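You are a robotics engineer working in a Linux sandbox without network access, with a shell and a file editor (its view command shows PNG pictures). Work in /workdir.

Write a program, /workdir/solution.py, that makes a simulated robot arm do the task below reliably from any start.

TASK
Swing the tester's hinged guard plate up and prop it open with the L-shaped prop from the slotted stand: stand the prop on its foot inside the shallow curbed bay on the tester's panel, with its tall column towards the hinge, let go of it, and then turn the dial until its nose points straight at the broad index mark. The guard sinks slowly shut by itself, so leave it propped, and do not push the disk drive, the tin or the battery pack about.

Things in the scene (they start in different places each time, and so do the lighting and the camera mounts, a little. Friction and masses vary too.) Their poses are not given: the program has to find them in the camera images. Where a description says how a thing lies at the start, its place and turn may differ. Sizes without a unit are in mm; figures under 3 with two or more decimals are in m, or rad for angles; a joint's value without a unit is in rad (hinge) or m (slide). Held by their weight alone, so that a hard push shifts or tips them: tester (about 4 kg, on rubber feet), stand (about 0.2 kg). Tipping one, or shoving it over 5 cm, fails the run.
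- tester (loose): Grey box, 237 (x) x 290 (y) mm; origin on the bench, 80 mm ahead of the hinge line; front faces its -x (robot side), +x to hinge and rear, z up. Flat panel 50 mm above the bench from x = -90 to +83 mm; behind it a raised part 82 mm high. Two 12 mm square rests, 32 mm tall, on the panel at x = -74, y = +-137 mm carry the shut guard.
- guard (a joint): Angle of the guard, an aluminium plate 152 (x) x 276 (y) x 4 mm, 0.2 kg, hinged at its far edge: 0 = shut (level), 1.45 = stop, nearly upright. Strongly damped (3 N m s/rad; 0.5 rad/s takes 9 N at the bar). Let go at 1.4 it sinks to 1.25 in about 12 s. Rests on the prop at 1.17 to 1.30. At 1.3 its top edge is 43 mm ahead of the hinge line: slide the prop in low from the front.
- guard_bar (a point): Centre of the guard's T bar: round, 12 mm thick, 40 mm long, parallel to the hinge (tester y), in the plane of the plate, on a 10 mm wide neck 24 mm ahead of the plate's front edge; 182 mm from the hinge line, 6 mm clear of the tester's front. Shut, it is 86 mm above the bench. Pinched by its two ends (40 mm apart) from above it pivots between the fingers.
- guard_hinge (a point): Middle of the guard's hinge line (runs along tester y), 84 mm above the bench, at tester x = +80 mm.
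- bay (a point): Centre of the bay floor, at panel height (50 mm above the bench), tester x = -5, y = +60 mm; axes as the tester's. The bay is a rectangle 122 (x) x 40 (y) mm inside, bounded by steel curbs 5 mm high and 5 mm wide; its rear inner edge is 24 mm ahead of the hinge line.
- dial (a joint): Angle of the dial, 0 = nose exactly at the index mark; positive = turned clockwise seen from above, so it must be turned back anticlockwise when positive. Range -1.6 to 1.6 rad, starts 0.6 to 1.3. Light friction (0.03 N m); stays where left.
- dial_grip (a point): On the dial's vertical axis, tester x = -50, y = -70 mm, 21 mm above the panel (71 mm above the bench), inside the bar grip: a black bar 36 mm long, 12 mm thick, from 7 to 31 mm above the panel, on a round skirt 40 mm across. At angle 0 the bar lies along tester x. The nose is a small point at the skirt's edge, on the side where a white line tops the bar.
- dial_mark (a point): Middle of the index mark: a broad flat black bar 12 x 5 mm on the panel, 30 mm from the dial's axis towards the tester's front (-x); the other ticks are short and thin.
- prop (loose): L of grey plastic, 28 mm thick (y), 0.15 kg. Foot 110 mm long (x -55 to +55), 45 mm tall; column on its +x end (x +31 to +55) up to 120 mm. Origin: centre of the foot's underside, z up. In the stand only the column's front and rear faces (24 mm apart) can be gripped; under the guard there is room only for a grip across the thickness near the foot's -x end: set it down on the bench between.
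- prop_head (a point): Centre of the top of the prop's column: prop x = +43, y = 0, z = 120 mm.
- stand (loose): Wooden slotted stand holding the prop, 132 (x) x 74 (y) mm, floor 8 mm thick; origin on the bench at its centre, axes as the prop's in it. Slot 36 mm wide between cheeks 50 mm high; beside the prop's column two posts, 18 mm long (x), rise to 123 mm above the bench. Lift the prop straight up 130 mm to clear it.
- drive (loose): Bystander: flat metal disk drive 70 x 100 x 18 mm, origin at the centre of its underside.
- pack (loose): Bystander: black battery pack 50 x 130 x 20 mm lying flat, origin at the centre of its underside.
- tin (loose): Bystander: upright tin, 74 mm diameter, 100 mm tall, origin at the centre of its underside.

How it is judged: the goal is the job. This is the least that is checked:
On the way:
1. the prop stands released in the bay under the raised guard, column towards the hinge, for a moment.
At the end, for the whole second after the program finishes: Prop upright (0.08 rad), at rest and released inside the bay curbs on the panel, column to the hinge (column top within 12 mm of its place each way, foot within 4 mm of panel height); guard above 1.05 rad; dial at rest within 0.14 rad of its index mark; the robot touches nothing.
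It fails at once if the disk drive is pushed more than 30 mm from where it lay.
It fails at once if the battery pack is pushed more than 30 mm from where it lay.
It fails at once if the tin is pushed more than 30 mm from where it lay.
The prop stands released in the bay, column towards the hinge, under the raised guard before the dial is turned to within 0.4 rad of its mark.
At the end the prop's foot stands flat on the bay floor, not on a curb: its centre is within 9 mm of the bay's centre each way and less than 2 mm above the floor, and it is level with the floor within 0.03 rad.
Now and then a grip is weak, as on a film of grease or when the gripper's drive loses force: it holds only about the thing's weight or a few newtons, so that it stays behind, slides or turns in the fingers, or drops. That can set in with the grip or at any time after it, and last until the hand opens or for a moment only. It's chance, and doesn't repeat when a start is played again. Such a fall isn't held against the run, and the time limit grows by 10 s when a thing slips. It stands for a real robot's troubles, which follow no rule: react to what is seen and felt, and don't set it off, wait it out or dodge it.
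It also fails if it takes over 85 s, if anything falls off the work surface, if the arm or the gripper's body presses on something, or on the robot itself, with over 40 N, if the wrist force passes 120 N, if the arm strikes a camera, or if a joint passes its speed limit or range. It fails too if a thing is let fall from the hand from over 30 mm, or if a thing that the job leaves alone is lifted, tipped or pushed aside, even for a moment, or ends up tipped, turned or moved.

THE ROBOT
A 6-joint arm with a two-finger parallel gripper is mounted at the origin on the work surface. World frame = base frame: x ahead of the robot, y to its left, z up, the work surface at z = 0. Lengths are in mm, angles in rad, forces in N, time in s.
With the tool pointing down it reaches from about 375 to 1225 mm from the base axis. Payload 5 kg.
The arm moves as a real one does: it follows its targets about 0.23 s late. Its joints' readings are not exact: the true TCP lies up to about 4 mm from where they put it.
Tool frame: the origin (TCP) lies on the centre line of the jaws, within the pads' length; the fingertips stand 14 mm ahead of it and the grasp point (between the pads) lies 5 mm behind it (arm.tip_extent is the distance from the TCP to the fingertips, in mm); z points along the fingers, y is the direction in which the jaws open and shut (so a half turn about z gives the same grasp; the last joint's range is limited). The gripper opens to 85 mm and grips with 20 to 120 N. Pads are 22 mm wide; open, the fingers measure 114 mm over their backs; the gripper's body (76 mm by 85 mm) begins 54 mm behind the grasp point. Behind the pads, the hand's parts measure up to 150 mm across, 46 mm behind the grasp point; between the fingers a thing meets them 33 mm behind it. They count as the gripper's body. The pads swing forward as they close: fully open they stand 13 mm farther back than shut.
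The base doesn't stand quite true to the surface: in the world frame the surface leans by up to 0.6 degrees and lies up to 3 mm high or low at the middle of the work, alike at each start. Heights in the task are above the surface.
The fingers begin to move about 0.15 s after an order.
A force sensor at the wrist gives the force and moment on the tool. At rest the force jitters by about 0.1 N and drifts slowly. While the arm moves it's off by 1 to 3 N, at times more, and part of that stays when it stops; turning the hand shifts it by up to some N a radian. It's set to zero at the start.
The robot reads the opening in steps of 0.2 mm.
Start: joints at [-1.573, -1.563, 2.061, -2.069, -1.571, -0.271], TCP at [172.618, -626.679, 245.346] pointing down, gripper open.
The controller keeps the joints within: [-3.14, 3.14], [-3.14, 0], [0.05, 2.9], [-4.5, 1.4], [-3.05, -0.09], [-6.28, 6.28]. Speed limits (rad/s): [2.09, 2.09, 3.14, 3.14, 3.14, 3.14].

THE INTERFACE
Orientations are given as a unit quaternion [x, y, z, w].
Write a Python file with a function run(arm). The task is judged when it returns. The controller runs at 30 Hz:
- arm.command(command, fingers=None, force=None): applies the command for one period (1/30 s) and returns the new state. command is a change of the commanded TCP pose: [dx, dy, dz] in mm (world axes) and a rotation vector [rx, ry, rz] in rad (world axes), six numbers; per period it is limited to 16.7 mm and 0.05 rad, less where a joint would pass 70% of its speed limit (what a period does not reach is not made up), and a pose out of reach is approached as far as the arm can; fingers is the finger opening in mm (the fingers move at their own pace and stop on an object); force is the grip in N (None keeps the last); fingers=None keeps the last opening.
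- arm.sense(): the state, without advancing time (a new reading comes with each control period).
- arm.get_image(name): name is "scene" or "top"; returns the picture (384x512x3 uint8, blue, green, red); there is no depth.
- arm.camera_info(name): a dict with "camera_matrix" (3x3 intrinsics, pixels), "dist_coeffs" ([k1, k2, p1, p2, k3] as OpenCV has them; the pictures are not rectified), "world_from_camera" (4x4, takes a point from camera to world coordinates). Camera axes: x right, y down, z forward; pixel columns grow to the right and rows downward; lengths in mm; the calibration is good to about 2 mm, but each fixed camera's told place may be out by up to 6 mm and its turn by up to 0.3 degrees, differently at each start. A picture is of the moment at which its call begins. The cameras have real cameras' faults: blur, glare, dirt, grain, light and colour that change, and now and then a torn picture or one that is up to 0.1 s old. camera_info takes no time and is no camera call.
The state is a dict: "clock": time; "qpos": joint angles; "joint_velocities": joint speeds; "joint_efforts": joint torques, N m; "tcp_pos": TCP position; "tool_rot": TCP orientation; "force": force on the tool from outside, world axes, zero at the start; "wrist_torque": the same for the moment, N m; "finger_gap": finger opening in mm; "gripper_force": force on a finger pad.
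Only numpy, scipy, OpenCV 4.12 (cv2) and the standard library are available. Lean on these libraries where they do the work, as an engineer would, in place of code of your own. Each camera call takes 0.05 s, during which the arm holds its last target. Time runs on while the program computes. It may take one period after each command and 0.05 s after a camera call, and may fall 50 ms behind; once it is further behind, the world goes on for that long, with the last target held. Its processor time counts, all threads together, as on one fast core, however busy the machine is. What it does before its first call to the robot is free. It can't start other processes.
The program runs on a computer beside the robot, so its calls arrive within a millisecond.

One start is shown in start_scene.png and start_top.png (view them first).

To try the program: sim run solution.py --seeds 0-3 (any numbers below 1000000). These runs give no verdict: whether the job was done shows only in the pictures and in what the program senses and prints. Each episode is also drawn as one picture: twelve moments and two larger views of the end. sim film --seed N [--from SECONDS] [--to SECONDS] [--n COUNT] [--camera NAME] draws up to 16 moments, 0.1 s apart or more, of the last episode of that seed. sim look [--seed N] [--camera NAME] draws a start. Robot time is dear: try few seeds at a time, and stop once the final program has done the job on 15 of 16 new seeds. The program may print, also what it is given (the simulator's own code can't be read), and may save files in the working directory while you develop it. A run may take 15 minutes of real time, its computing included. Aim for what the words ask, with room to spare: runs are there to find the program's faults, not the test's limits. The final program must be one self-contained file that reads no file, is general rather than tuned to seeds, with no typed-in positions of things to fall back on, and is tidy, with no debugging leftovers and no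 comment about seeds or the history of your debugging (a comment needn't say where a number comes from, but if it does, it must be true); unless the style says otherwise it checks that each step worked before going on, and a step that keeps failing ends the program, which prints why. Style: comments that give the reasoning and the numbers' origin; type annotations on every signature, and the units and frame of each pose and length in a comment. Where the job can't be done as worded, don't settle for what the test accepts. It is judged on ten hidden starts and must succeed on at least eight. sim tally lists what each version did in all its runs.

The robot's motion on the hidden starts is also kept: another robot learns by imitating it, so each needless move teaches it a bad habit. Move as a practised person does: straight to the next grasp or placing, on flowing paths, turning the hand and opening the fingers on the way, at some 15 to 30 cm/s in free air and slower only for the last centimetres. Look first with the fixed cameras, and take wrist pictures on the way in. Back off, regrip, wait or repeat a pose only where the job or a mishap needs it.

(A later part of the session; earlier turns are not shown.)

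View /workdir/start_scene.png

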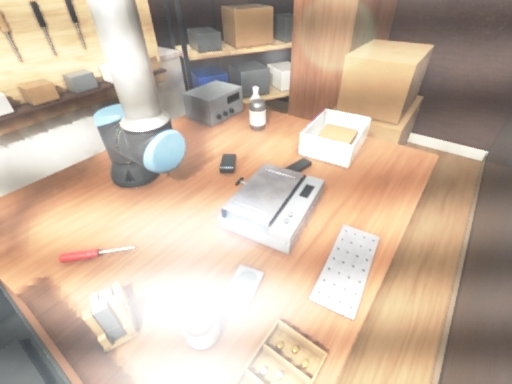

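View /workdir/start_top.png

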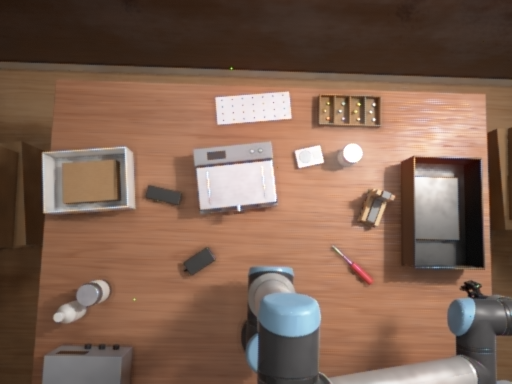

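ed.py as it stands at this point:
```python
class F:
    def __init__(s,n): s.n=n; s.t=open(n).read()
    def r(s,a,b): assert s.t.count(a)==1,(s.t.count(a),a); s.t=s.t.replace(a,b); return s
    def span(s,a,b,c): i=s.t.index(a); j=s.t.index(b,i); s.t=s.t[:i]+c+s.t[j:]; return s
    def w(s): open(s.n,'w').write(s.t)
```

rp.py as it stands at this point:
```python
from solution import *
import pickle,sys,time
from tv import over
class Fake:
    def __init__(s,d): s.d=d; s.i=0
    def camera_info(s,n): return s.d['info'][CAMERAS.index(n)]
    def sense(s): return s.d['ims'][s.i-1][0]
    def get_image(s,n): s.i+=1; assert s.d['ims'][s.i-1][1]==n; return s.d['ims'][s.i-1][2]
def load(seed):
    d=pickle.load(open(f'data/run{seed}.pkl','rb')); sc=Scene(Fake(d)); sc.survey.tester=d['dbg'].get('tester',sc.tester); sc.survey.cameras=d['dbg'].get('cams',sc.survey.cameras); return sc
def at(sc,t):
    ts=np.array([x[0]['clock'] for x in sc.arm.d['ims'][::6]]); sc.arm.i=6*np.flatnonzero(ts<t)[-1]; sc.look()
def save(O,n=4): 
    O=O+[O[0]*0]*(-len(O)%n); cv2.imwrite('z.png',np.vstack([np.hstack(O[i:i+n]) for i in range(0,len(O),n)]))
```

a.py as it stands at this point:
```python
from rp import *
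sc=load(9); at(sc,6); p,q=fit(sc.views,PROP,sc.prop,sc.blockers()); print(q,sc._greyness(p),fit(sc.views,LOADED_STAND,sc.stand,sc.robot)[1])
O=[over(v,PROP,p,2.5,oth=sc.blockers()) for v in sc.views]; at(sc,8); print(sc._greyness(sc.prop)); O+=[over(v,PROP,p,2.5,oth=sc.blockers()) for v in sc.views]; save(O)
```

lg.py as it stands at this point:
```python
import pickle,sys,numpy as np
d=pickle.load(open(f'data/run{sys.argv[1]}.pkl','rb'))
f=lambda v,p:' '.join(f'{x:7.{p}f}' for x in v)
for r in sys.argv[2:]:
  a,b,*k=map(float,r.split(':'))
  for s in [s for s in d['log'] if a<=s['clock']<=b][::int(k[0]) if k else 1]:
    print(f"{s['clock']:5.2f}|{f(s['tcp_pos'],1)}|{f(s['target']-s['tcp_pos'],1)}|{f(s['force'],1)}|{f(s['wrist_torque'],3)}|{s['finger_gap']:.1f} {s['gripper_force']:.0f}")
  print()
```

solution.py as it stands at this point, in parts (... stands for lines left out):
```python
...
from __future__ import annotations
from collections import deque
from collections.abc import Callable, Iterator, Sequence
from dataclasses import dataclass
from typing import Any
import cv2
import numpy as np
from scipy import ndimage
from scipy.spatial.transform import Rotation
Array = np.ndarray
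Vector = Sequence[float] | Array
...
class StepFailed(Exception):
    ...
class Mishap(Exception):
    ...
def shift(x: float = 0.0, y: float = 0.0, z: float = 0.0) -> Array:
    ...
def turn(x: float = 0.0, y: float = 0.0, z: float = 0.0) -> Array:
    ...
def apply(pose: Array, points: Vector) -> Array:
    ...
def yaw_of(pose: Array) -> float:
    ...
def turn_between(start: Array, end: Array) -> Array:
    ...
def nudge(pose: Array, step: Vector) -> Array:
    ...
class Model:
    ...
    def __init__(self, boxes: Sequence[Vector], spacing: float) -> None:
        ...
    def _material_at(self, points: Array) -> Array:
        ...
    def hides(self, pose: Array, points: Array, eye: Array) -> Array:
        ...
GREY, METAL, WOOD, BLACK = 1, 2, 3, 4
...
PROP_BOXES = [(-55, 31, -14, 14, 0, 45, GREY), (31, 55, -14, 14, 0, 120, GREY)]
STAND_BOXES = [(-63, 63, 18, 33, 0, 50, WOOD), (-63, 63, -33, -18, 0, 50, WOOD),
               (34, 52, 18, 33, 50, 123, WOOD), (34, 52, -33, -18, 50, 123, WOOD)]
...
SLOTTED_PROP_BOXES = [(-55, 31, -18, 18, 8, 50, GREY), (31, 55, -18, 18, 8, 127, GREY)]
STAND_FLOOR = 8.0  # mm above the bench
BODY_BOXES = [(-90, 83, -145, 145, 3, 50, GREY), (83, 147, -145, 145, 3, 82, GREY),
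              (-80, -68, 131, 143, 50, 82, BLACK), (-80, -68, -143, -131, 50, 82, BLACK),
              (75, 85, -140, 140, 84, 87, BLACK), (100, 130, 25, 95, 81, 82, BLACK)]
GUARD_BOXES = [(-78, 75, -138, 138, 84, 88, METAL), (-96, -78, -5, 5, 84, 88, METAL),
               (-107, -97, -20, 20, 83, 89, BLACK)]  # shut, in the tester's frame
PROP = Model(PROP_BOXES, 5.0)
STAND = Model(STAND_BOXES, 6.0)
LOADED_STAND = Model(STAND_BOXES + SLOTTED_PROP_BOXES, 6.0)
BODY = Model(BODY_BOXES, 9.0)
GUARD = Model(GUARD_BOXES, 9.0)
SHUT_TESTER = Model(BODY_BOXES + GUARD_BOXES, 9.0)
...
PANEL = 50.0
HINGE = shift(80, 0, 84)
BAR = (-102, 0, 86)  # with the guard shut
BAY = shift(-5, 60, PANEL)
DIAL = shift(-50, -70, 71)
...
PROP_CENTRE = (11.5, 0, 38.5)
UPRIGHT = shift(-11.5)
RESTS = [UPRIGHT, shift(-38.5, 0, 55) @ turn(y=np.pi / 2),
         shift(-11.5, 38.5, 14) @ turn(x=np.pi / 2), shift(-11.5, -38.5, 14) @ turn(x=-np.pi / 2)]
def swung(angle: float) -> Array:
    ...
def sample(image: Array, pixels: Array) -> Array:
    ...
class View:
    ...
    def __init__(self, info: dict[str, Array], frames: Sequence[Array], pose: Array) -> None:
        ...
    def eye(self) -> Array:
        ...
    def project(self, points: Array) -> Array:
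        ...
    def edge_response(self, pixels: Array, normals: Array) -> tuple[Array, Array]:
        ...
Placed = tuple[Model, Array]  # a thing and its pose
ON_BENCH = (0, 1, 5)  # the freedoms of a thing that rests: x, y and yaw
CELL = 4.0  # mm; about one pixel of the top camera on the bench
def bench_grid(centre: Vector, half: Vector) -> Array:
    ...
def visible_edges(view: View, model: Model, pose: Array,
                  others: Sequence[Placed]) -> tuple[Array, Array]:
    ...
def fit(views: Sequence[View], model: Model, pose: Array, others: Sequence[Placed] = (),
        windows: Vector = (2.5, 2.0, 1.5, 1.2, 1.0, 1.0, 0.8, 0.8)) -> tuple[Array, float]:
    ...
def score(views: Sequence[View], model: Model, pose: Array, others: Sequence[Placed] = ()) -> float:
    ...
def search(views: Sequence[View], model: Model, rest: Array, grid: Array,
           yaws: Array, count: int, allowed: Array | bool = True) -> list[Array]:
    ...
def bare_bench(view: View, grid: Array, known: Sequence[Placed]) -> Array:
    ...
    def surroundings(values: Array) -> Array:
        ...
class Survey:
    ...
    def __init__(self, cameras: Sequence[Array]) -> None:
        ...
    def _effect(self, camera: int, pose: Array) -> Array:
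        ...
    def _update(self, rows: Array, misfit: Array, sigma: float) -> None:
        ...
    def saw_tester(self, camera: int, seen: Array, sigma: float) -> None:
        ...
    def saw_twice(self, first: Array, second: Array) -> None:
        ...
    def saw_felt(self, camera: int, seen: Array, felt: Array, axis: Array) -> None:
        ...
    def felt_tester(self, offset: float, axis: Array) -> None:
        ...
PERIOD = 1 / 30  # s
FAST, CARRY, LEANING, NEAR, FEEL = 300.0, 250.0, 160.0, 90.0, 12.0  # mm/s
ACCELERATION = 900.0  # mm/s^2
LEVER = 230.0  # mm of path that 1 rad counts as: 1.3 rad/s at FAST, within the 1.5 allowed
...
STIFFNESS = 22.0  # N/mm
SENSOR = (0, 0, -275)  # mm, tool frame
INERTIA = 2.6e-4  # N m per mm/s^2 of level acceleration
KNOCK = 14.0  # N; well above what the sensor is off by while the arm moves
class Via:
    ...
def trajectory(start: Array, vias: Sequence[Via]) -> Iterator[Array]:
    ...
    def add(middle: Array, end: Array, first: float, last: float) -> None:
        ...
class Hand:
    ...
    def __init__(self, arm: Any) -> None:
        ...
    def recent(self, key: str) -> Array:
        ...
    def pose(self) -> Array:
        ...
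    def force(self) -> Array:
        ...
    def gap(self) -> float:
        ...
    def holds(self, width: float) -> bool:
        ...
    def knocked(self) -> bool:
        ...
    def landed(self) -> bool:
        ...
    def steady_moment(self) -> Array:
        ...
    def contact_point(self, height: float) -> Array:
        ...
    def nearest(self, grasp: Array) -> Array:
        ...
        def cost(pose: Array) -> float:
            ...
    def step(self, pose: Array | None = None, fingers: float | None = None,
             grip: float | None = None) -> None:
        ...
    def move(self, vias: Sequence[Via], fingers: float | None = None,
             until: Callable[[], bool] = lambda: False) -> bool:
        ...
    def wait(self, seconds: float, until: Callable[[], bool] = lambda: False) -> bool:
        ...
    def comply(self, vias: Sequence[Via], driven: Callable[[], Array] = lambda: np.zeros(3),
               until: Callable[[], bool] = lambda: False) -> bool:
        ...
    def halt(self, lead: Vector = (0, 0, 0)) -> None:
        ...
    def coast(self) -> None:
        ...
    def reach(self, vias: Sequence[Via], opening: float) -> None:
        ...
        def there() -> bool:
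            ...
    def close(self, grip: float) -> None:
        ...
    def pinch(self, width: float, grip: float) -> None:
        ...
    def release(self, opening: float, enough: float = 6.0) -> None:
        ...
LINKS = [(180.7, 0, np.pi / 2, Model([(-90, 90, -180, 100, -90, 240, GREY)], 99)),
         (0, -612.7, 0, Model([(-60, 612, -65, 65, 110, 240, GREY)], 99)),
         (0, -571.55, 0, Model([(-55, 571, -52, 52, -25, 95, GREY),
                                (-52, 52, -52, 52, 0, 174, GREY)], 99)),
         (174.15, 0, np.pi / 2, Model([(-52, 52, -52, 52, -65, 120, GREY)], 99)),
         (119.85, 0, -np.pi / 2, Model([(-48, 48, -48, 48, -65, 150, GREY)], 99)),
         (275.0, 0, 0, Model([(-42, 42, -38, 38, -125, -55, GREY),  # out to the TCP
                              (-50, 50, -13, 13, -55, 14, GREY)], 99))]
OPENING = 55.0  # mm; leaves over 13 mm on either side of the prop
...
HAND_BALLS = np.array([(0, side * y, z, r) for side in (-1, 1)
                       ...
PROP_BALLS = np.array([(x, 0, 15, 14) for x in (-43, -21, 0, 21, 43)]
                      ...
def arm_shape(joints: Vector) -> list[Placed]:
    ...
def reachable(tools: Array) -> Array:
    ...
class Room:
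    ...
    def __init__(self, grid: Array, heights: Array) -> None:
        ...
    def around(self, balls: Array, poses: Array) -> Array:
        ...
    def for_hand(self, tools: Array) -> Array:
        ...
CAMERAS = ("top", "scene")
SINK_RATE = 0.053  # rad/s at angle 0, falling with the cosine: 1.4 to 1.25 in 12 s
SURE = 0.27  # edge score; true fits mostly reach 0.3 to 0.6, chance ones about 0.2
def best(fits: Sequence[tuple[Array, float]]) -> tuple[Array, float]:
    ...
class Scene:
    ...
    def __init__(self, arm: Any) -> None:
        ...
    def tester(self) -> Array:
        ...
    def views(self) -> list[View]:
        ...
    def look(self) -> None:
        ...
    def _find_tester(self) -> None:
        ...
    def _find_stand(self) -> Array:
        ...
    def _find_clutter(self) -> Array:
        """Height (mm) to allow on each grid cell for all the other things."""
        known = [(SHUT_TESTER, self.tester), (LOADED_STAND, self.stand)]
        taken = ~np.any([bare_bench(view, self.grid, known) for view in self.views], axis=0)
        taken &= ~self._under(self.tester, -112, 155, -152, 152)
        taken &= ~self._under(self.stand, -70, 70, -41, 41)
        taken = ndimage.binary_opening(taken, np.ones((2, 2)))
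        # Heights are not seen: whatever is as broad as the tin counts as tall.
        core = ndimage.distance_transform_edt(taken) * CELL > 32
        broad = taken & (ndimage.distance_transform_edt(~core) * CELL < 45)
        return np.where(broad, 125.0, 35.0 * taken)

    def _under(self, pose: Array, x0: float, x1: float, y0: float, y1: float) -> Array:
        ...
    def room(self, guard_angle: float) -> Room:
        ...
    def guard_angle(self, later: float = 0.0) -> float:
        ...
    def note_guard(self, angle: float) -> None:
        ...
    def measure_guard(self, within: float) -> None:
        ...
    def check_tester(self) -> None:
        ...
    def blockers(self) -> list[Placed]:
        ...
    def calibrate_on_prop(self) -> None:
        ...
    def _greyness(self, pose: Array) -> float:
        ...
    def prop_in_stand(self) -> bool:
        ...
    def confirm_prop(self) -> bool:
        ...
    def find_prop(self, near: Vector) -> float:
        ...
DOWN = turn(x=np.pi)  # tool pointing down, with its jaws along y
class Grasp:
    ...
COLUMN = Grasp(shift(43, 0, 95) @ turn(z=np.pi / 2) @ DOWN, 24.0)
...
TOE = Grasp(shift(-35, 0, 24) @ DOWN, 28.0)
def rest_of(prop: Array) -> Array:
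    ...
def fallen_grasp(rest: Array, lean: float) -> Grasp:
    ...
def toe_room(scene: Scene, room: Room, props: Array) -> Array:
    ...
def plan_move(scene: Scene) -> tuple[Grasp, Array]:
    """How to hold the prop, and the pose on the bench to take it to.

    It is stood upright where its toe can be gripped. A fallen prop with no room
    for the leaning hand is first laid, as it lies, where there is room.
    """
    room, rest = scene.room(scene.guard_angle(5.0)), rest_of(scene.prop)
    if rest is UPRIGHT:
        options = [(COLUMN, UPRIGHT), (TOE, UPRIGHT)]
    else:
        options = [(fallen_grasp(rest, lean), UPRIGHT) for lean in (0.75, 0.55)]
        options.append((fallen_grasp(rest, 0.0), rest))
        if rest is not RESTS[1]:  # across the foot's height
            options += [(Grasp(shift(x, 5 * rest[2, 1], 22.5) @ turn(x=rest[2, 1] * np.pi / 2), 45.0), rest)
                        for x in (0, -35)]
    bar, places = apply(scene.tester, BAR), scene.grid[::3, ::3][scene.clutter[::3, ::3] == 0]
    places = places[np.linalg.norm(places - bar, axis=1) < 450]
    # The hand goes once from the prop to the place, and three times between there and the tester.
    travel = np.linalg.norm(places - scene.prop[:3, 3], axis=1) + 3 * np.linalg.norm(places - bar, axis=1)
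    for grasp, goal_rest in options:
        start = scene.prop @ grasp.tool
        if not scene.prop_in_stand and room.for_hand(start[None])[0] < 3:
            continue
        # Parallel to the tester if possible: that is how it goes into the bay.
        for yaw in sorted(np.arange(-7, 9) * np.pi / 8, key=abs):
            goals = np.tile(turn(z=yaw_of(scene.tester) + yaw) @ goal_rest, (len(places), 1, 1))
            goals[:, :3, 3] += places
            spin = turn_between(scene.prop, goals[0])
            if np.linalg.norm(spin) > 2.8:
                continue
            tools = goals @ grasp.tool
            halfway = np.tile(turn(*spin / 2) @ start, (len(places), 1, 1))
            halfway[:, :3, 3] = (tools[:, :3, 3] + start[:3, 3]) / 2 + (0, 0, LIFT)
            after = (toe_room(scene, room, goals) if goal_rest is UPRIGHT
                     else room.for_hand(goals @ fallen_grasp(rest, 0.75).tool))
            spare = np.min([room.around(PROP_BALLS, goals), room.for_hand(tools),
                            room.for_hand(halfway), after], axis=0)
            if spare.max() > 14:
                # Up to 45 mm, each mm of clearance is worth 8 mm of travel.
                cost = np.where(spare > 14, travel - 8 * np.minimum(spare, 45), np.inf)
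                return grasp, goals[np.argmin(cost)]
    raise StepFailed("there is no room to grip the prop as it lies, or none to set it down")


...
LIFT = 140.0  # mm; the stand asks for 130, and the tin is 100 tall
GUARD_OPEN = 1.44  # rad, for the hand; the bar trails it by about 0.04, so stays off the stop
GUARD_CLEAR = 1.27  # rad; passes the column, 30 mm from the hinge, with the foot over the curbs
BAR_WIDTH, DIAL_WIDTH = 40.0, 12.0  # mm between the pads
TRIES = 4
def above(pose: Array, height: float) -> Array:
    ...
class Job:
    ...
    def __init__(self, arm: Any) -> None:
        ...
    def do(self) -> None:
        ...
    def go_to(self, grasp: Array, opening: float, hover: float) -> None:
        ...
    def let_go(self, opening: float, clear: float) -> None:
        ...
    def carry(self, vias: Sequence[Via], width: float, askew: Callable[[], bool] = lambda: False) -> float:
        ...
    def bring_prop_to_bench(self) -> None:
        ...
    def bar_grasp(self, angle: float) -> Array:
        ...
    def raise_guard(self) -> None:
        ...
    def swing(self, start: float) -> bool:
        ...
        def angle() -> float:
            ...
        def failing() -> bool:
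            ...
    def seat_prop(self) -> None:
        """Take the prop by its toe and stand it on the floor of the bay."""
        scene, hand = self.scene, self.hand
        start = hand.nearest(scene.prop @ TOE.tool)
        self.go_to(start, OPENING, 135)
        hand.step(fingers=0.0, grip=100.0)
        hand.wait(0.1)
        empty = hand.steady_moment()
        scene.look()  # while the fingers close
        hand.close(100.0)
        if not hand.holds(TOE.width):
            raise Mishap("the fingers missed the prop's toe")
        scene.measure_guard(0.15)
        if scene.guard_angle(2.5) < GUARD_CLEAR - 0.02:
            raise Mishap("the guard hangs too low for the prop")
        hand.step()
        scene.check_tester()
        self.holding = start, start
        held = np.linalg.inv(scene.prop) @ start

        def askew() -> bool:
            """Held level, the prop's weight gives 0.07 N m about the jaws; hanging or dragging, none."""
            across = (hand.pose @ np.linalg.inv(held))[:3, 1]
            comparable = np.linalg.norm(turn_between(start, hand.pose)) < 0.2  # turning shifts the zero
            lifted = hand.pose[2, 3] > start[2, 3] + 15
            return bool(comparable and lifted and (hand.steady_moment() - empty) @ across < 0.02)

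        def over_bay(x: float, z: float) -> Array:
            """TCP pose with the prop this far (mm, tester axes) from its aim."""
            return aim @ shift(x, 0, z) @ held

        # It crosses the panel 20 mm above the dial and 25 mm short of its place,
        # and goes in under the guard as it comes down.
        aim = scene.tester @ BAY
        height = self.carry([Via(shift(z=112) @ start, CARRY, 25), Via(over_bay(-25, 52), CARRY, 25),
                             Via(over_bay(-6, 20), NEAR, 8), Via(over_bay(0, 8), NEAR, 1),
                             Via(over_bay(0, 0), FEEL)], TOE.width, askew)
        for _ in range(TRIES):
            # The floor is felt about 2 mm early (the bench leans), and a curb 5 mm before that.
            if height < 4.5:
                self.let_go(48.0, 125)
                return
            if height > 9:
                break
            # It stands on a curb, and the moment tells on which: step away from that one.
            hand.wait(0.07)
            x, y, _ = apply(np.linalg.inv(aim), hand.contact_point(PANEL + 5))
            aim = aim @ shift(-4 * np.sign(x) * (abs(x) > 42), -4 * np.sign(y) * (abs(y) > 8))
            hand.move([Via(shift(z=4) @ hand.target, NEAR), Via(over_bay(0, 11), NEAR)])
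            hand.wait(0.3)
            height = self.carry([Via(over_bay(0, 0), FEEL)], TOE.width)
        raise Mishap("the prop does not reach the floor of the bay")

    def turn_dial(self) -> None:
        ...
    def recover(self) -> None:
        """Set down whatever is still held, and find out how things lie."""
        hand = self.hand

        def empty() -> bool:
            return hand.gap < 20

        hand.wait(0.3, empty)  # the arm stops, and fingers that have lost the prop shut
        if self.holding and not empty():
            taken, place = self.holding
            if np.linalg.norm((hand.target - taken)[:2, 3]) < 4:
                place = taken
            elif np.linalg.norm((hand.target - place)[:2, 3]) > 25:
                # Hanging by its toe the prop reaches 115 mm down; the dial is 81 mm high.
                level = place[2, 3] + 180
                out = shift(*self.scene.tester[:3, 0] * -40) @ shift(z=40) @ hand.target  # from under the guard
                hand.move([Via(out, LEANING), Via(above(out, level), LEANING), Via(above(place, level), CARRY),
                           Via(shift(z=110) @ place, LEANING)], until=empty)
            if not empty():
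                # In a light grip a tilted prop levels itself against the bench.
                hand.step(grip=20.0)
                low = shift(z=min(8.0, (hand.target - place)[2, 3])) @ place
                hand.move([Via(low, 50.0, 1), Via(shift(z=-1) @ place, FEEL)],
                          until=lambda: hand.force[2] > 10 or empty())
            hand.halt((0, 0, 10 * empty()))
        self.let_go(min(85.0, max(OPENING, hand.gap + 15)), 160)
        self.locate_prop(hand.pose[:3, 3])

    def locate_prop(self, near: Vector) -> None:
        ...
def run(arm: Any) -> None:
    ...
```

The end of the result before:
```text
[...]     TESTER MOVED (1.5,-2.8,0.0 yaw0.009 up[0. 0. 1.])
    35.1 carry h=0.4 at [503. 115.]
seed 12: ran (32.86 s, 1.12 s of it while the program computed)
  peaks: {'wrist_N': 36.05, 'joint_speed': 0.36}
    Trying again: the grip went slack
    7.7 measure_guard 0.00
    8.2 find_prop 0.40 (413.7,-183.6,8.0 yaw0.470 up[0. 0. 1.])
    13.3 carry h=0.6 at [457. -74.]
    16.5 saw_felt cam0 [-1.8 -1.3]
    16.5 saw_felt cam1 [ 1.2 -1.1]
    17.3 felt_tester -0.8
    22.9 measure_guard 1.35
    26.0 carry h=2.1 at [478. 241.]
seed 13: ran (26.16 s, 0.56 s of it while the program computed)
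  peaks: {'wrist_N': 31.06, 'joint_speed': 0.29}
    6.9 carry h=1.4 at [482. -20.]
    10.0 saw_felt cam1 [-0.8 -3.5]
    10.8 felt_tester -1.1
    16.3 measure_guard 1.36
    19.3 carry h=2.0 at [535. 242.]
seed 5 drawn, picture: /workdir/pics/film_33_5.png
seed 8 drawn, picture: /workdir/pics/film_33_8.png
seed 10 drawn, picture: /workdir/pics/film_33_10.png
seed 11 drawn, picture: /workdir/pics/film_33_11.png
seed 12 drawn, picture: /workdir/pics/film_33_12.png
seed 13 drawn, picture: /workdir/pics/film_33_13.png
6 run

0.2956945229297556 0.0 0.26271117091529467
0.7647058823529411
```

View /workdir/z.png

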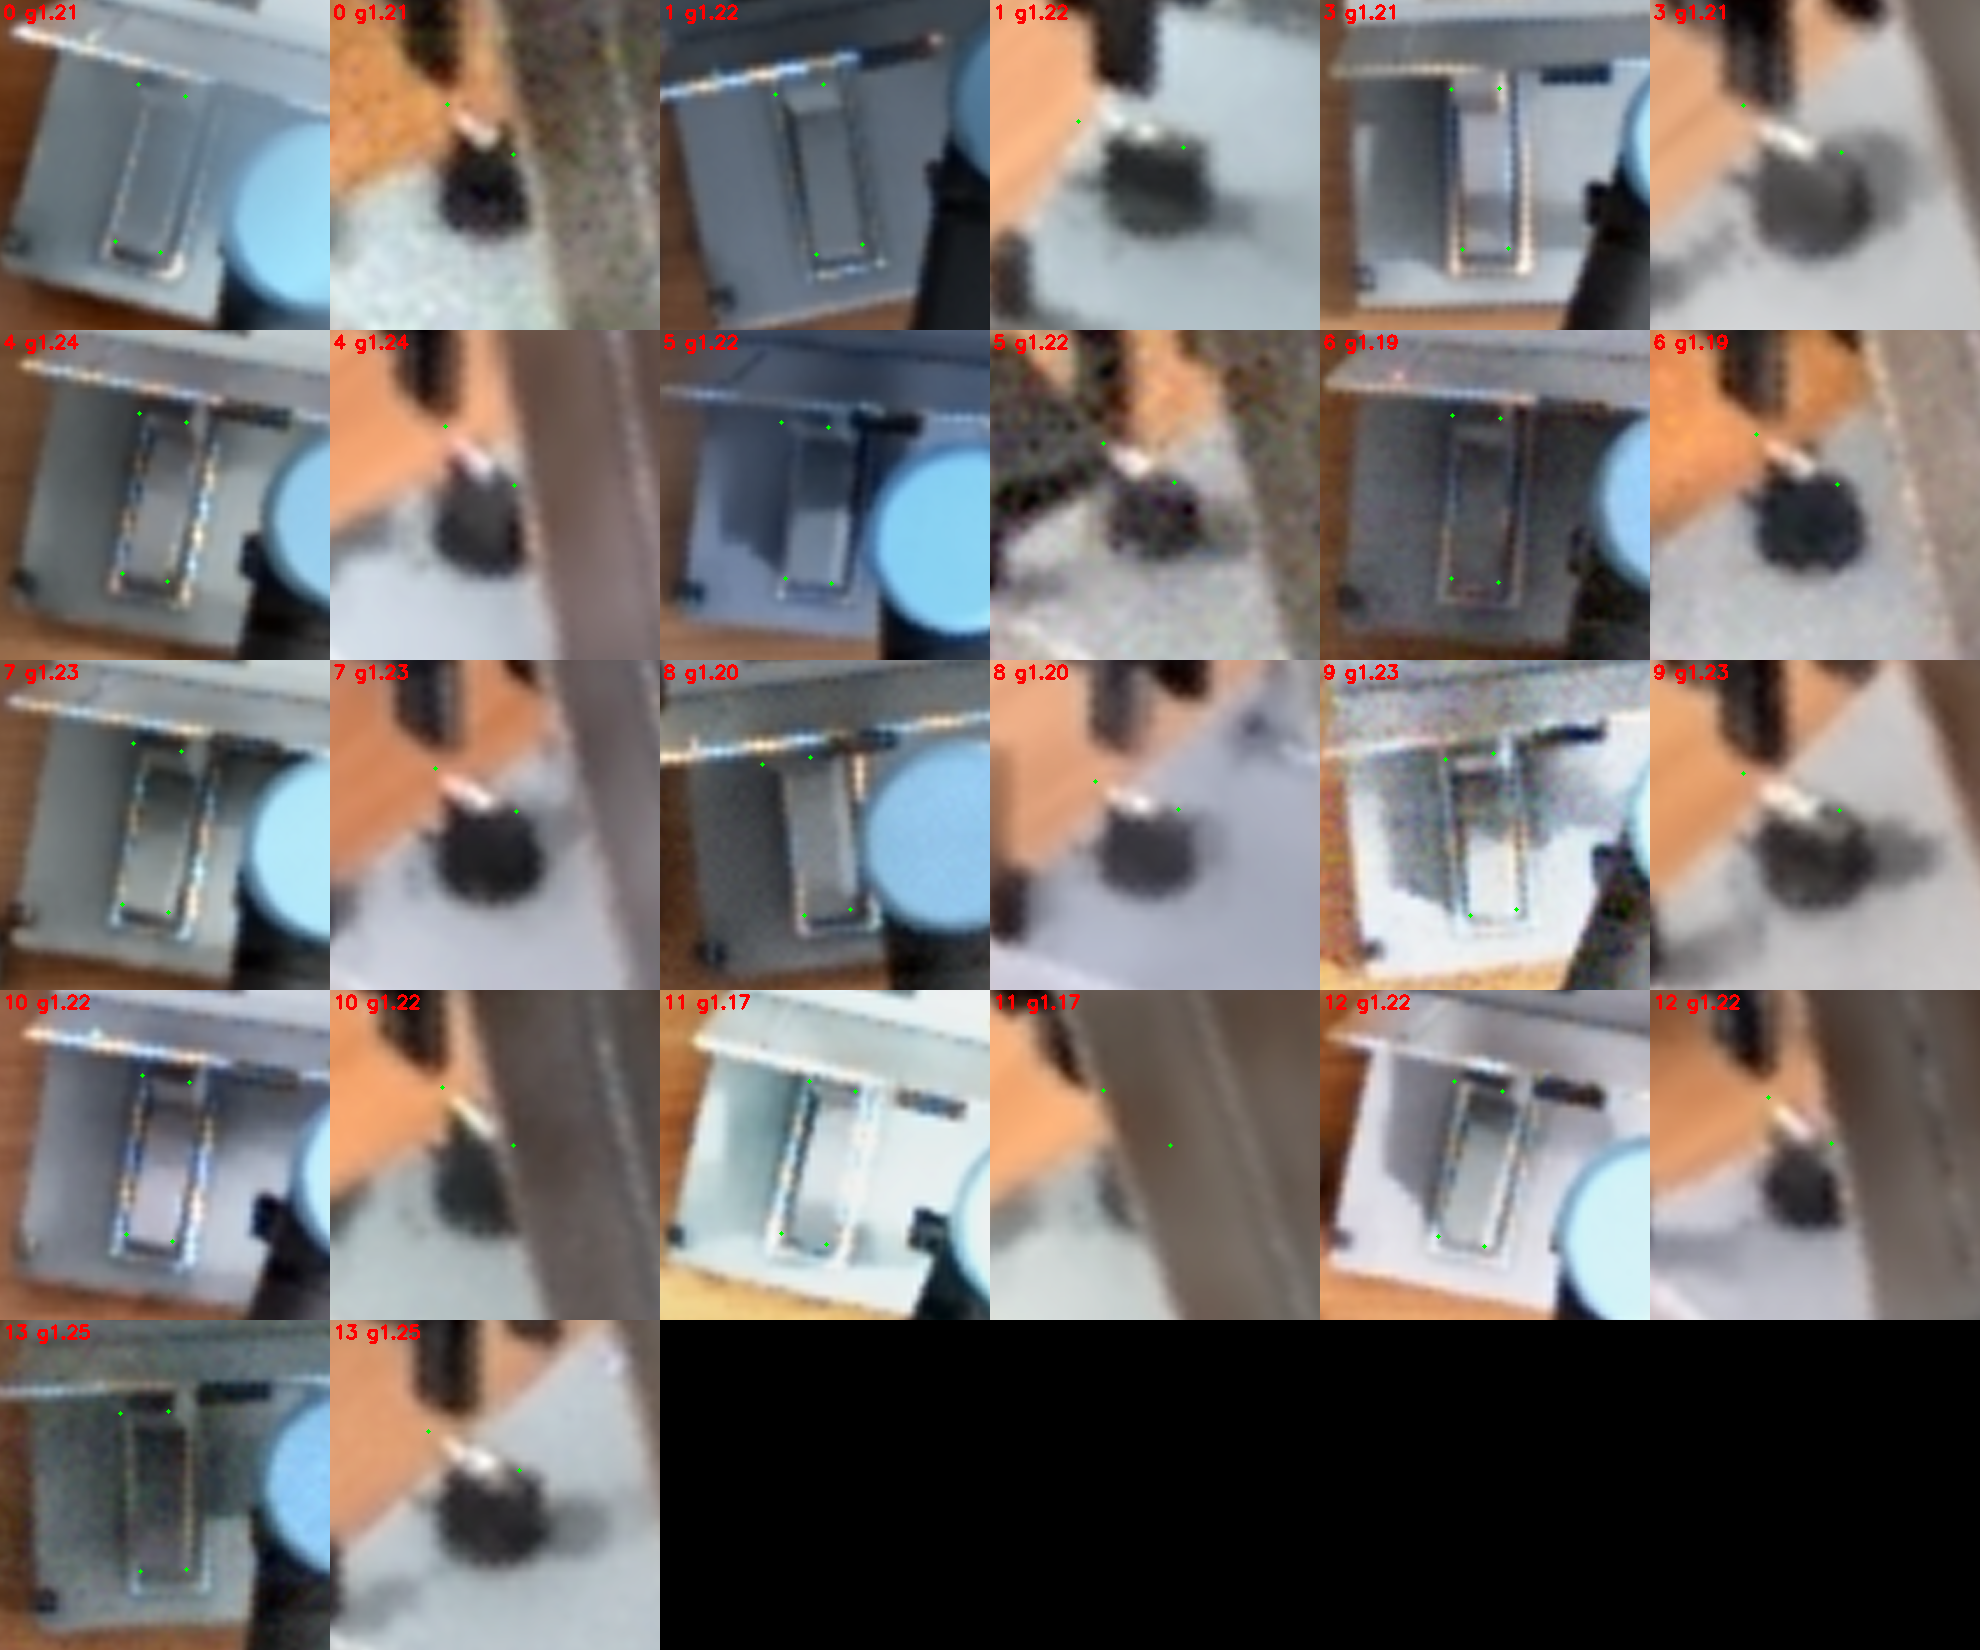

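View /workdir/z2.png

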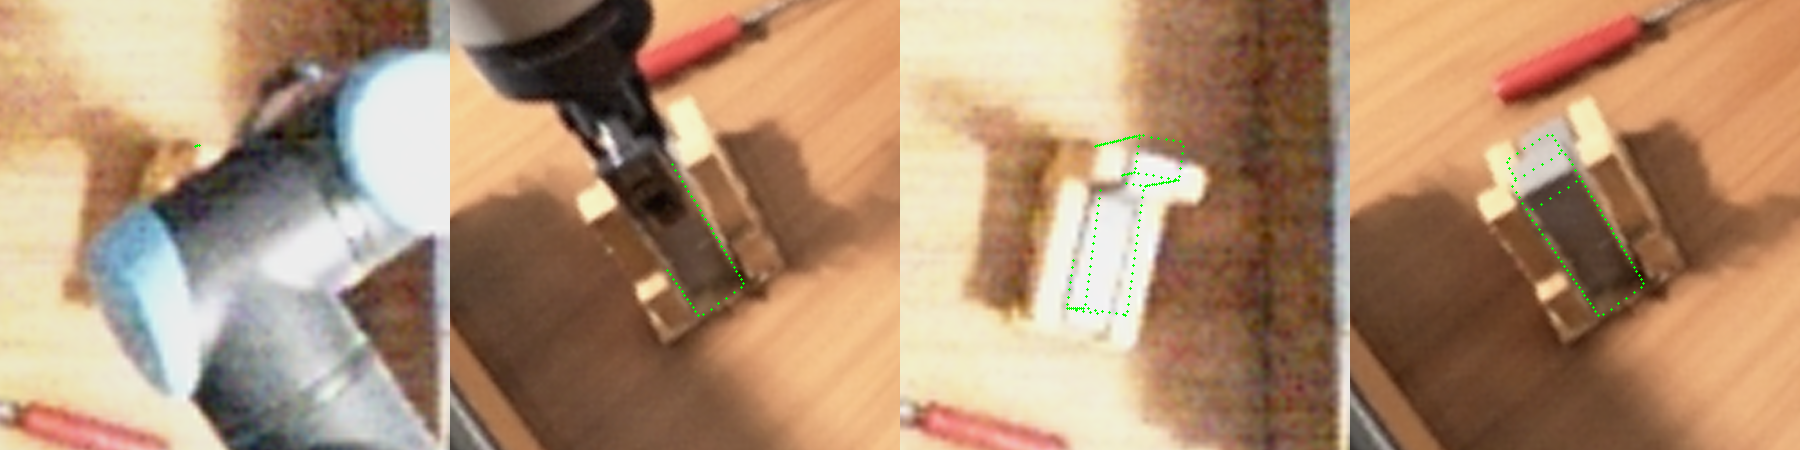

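```bash
cd /workdir; python3 - <<'E'
from ed import F
f=F('p3_job.py')
f.r("is felt about 2 mm early (the bench leans), and a curb 5 mm before that.\n            if height < 4.5:","is felt up to 2 mm early (the bench leans), and a curb 5 mm before that.\n            if height < 3.8:")
f.r('''        hand.wait(0.3, empty)  # the arm stops, and fingers that have lost the prop shut
        if self.holding and not empty():
            taken, place = self.holding
            if np.linalg.norm((hand.target - taken)[:2, 3]) < 4:
                place = taken
            elif np''','''        hand.wait(0.3, empty)  # the arm stops, and fingers that have lost the prop shut
        moved = (hand.target - self.holding[0])[:3, 3] if self.holding else np.full(3, np.inf)
        only_lifted = np.linalg.norm(moved[:2]) < 4 and moved[2] < 110
        if self.holding and not empty():
            place = self.holding[0 if only_lifted else 1]
            if np''')
f.r('''        self.locate_prop(hand.pose[:3, 3])
''','''        if not (only_lifted and self.scene.prop_in_stand):  # there the slot keeps it in its place
            self.locate_prop(hand.pose[:3, 3])
''')
f.r('''        # Parallel to the tester if possible: that is how it goes into the bay.
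        for yaw in sorted(np.arange(-7, 9) * np.pi / 8, key=abs):
''','''        choice, least = None, np.inf
        for yaw in sorted(np.arange(-7, 9) * np.pi / 8, key=abs):
            # It goes into the bay parallel to the tester, so each rad off that counts as 500 mm.
            detour = travel + 500 * abs(yaw)
            if detour.min() > least:
                break
''')
f.span("            if spare.max() > 14:","    raise StepFailed(\"there is no room",'''            # Each mm of clearance short of 45 counts as 8 mm of travel.
            cost = np.where(spare > 12, detour + 8 * np.maximum(45 - spare, 0), np.inf)
            if cost.min() < least:
                choice, least = goals[np.argmin(cost)], cost.min()
        if choice is not None:
            return grasp, choice
''')
f.r('''        core = ndimage.distance_transform_edt(taken) * CELL > 32
''','''        # What the oblique camera cannot see behind the tester or the stand is not tall.
        hidden = np.any([m.hides(p, self.grid.reshape(-1, 3), self.views[1].eye) for m, p in known], axis=0)
        core = ndimage.distance_transform_edt(taken & ~hidden.reshape(taken.shape)) * CELL > 28
''')
f.w()
E
cat p1_vision.py p2_motion.py p3_job.py > solution.py
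cat > a.py <<'E'
from rp import *
O=[]
for s in (0,1,3,4,5,6,7,8,9,10,11,12,13):
    sc=load(s); t=time.time(); g,p=plan_move(sc); t=time.time()-t
    im=cv2.cvtColor((sc.clutter*2).astype(np.uint8),8); im[sc._under(p,-55,55,-14,14)]=(0,255,0); im[sc._under(sc.tester,-90,147,-145,145)|sc._under(sc.stand,-66,66,-37,37)]=(200,0,0); O.append(cv2.resize(im[::-1,::-1],None,fx=1.5,fy=1.5))
    L=sc.arm.d['log']; k=[x for x in L if x['finger_gap']<11.8 and x['gripper_force']>20 and x['clock']>L[-1]['clock']-4]
    P=[x['tcp_pos'][:2]+x['force'][:2]/40 for x in (k[3],k[-2])]; r=(Rotation.from_quat(k[-2]['tool_rot'])*Rotation.from_quat(k[3]['tool_rot']).inv()).as_matrix()[:2,:2]
    c=np.linalg.solve(np.eye(2)-r,P[1]-r@P[0]); y=(Rotation.from_quat(k[-1]['tool_rot']).as_matrix()); y=(yaw_of(y)-yaw_of(sc.tester)+1.57)%np.pi-1.57
    print(s,round(t,2),'dial err',(apply(np.linalg.inv(sc.tester@DIAL),[*c,0]))[:2].round(1),'maxF',max(np.linalg.norm(x['force']) for x in k).round(),'final',round(y,3))
save(O)
E
python3 a.py; python3 lg.py 5 18.3:19.2:2
cat > inj.py <<'E'

import os as _os
_plan=eval(open('inj.txt').read()); _S={}
_c0=Job.carry
def _cc(s,*a,**k):
    _S['n']=_S.get('n',0)+1; _S['ph']=('c',_S['n']); _S['k']=0
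    try: return _c0(s,*a,**k)
    finally: _S['ph']=None
Job.carry=_cc
_s0=Job.swing
def _ss(s,*a,**k):
    _S['m']=_S.get('m',0)+1; _S['ph']=('s',_S['m']); _S['k']=0
    try: return _s0(s,*a,**k)
    finally: _S['ph']=None
Job.swing=_ss
def _inject(p,f,g):
    if 'plan' not in _S:
        import pickle
        x=p.a.camera_info('top')['world_from_camera'][0][3]
        _S['plan']=[v for k,v in _plan.items() if abs(pickle.load(open(f'data/s{k}.pkl','rb'))['top_info']['world_from_camera'][0][3]-x)<1e-6][0]
    if _S.get('ph')==_S['plan'][:2]:
        _S['k']+=1
        if _S['k']==int(_S['plan'][2]*30): print('INJECT',p.log[-1]['tcp_pos'].round()); _S['t']=8; return p.log[-1]['finger_gap']+5,g
    if _S.get('t'):
        _S['t']-=1
        if f is not None: _S['t']=0
        elif not _S['t']: return 0,g
    return f,g
E
```

View /workdir/z.png

```text
0 0.03 dial err [ 2.2 -1.3] maxF 63.0 final -0.005
1 0.03 dial err [ 1.4 -0.3] maxF 13.0 final -0.005
3 0.03 dial err [1.4 0.3] maxF 12.0 final -0.005
4 0.04 dial err [ 1.3 -0. ] maxF 14.0 final -0.005
5 0.03 dial err [2.1 0.1] maxF 21.0 final -0.005
6 0.04 dial err [ 3.  -1.7] maxF 19.0 final -0.005
7 0.03 dial err [ 1.5 -0.3] maxF 13.0 final -0.005
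8 0.03 dial err [ 2.3 -0.5] maxF 18.0 final -0.005
9 0.03 dial err [ 0.6 -0.5] maxF 8.0 final -0.005
10 0.04 dial err [ 1.8 -0.7] maxF 13.0 final -0.005
11 0.05 dial err [0.1 2.7] maxF 20.0 final -0.005
12 0.04 dial err [ 1.  -0.2] maxF 13.0 final -0.005
13 0.03 dial err [ 1.9 -0.2] maxF 14.0 final -0.005
18.30|  442.9   223.3   129.5|   14.5    55.5    -2.4|   -2.8    -1.7    -2.2| -0.116   0.117   0.090|26.6 101
18.37|  447.5   239.3   129.0|   14.5    55.2    -2.6|   -2.4    -1.9    -0.6| -0.125   0.129   0.096|26.6 101
18.43|  452.1   255.3   128.5|   15.0    50.7    -5.4|   -0.4    -2.1    -0.7| -0.086   0.116   0.091|26.6 101
18.50|  456.7   270.7   127.5|   15.6    40.9   -10.7|    0.1    -3.1    -1.0| -0.028   0.135   0.098|26.6 101
18.57|  461.5   284.1   125.5|   14.8    28.5   -14.7|    0.3    -0.7    -1.4|  0.067   0.118   0.090|26.6 101
18.63|  466.1   294.4   122.0|   13.2    17.8   -16.3|   -1.8    -1.2    -1.5|  0.050   0.105   0.106|26.6 101
18.70|  470.3   301.4   117.5|   12.1    10.5   -17.1|   -0.4    -0.5    -1.3|  0.035   0.080   0.087|26.6 101
18.77|  474.1   305.8   112.7|   11.3     5.8   -17.4|   -0.2    -2.2    -1.0| -0.042   0.085   0.087|26.6 101
18.83|  477.5   308.3   107.6|   10.7     3.0   -17.6|   -1.5    -1.6    -1.2| -0.036   0.119   0.096|26.6 101
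18.90|  480.8   309.7   102.4|   10.1     1.3   -17.8|   -1.8    -1.8    -1.1| -0.071   0.116   0.096|26.6 101
18.97|  483.9   310.3    97.2|    8.3     0.5   -15.9|   -1.5    -1.6    -1.1| -0.092   0.109   0.097|26.6 101
19.03|  486.6   310.6    92.2|    5.6     0.2   -11.8|   -1.2    -1.5    -1.6| -0.089   0.089   0.085|26.6 101
19.10|  488.6   310.7    88.0|    3.5     0.1    -8.5|   -3.9    -2.5     5.7| -0.199   0.179   0.068|26.6 102
19.17|  490.8   311.0    85.9|   -2.2    -0.3     2.5|   -7.0    -1.9    22.2| -0.318  -0.021   0.018|26.6 104
```

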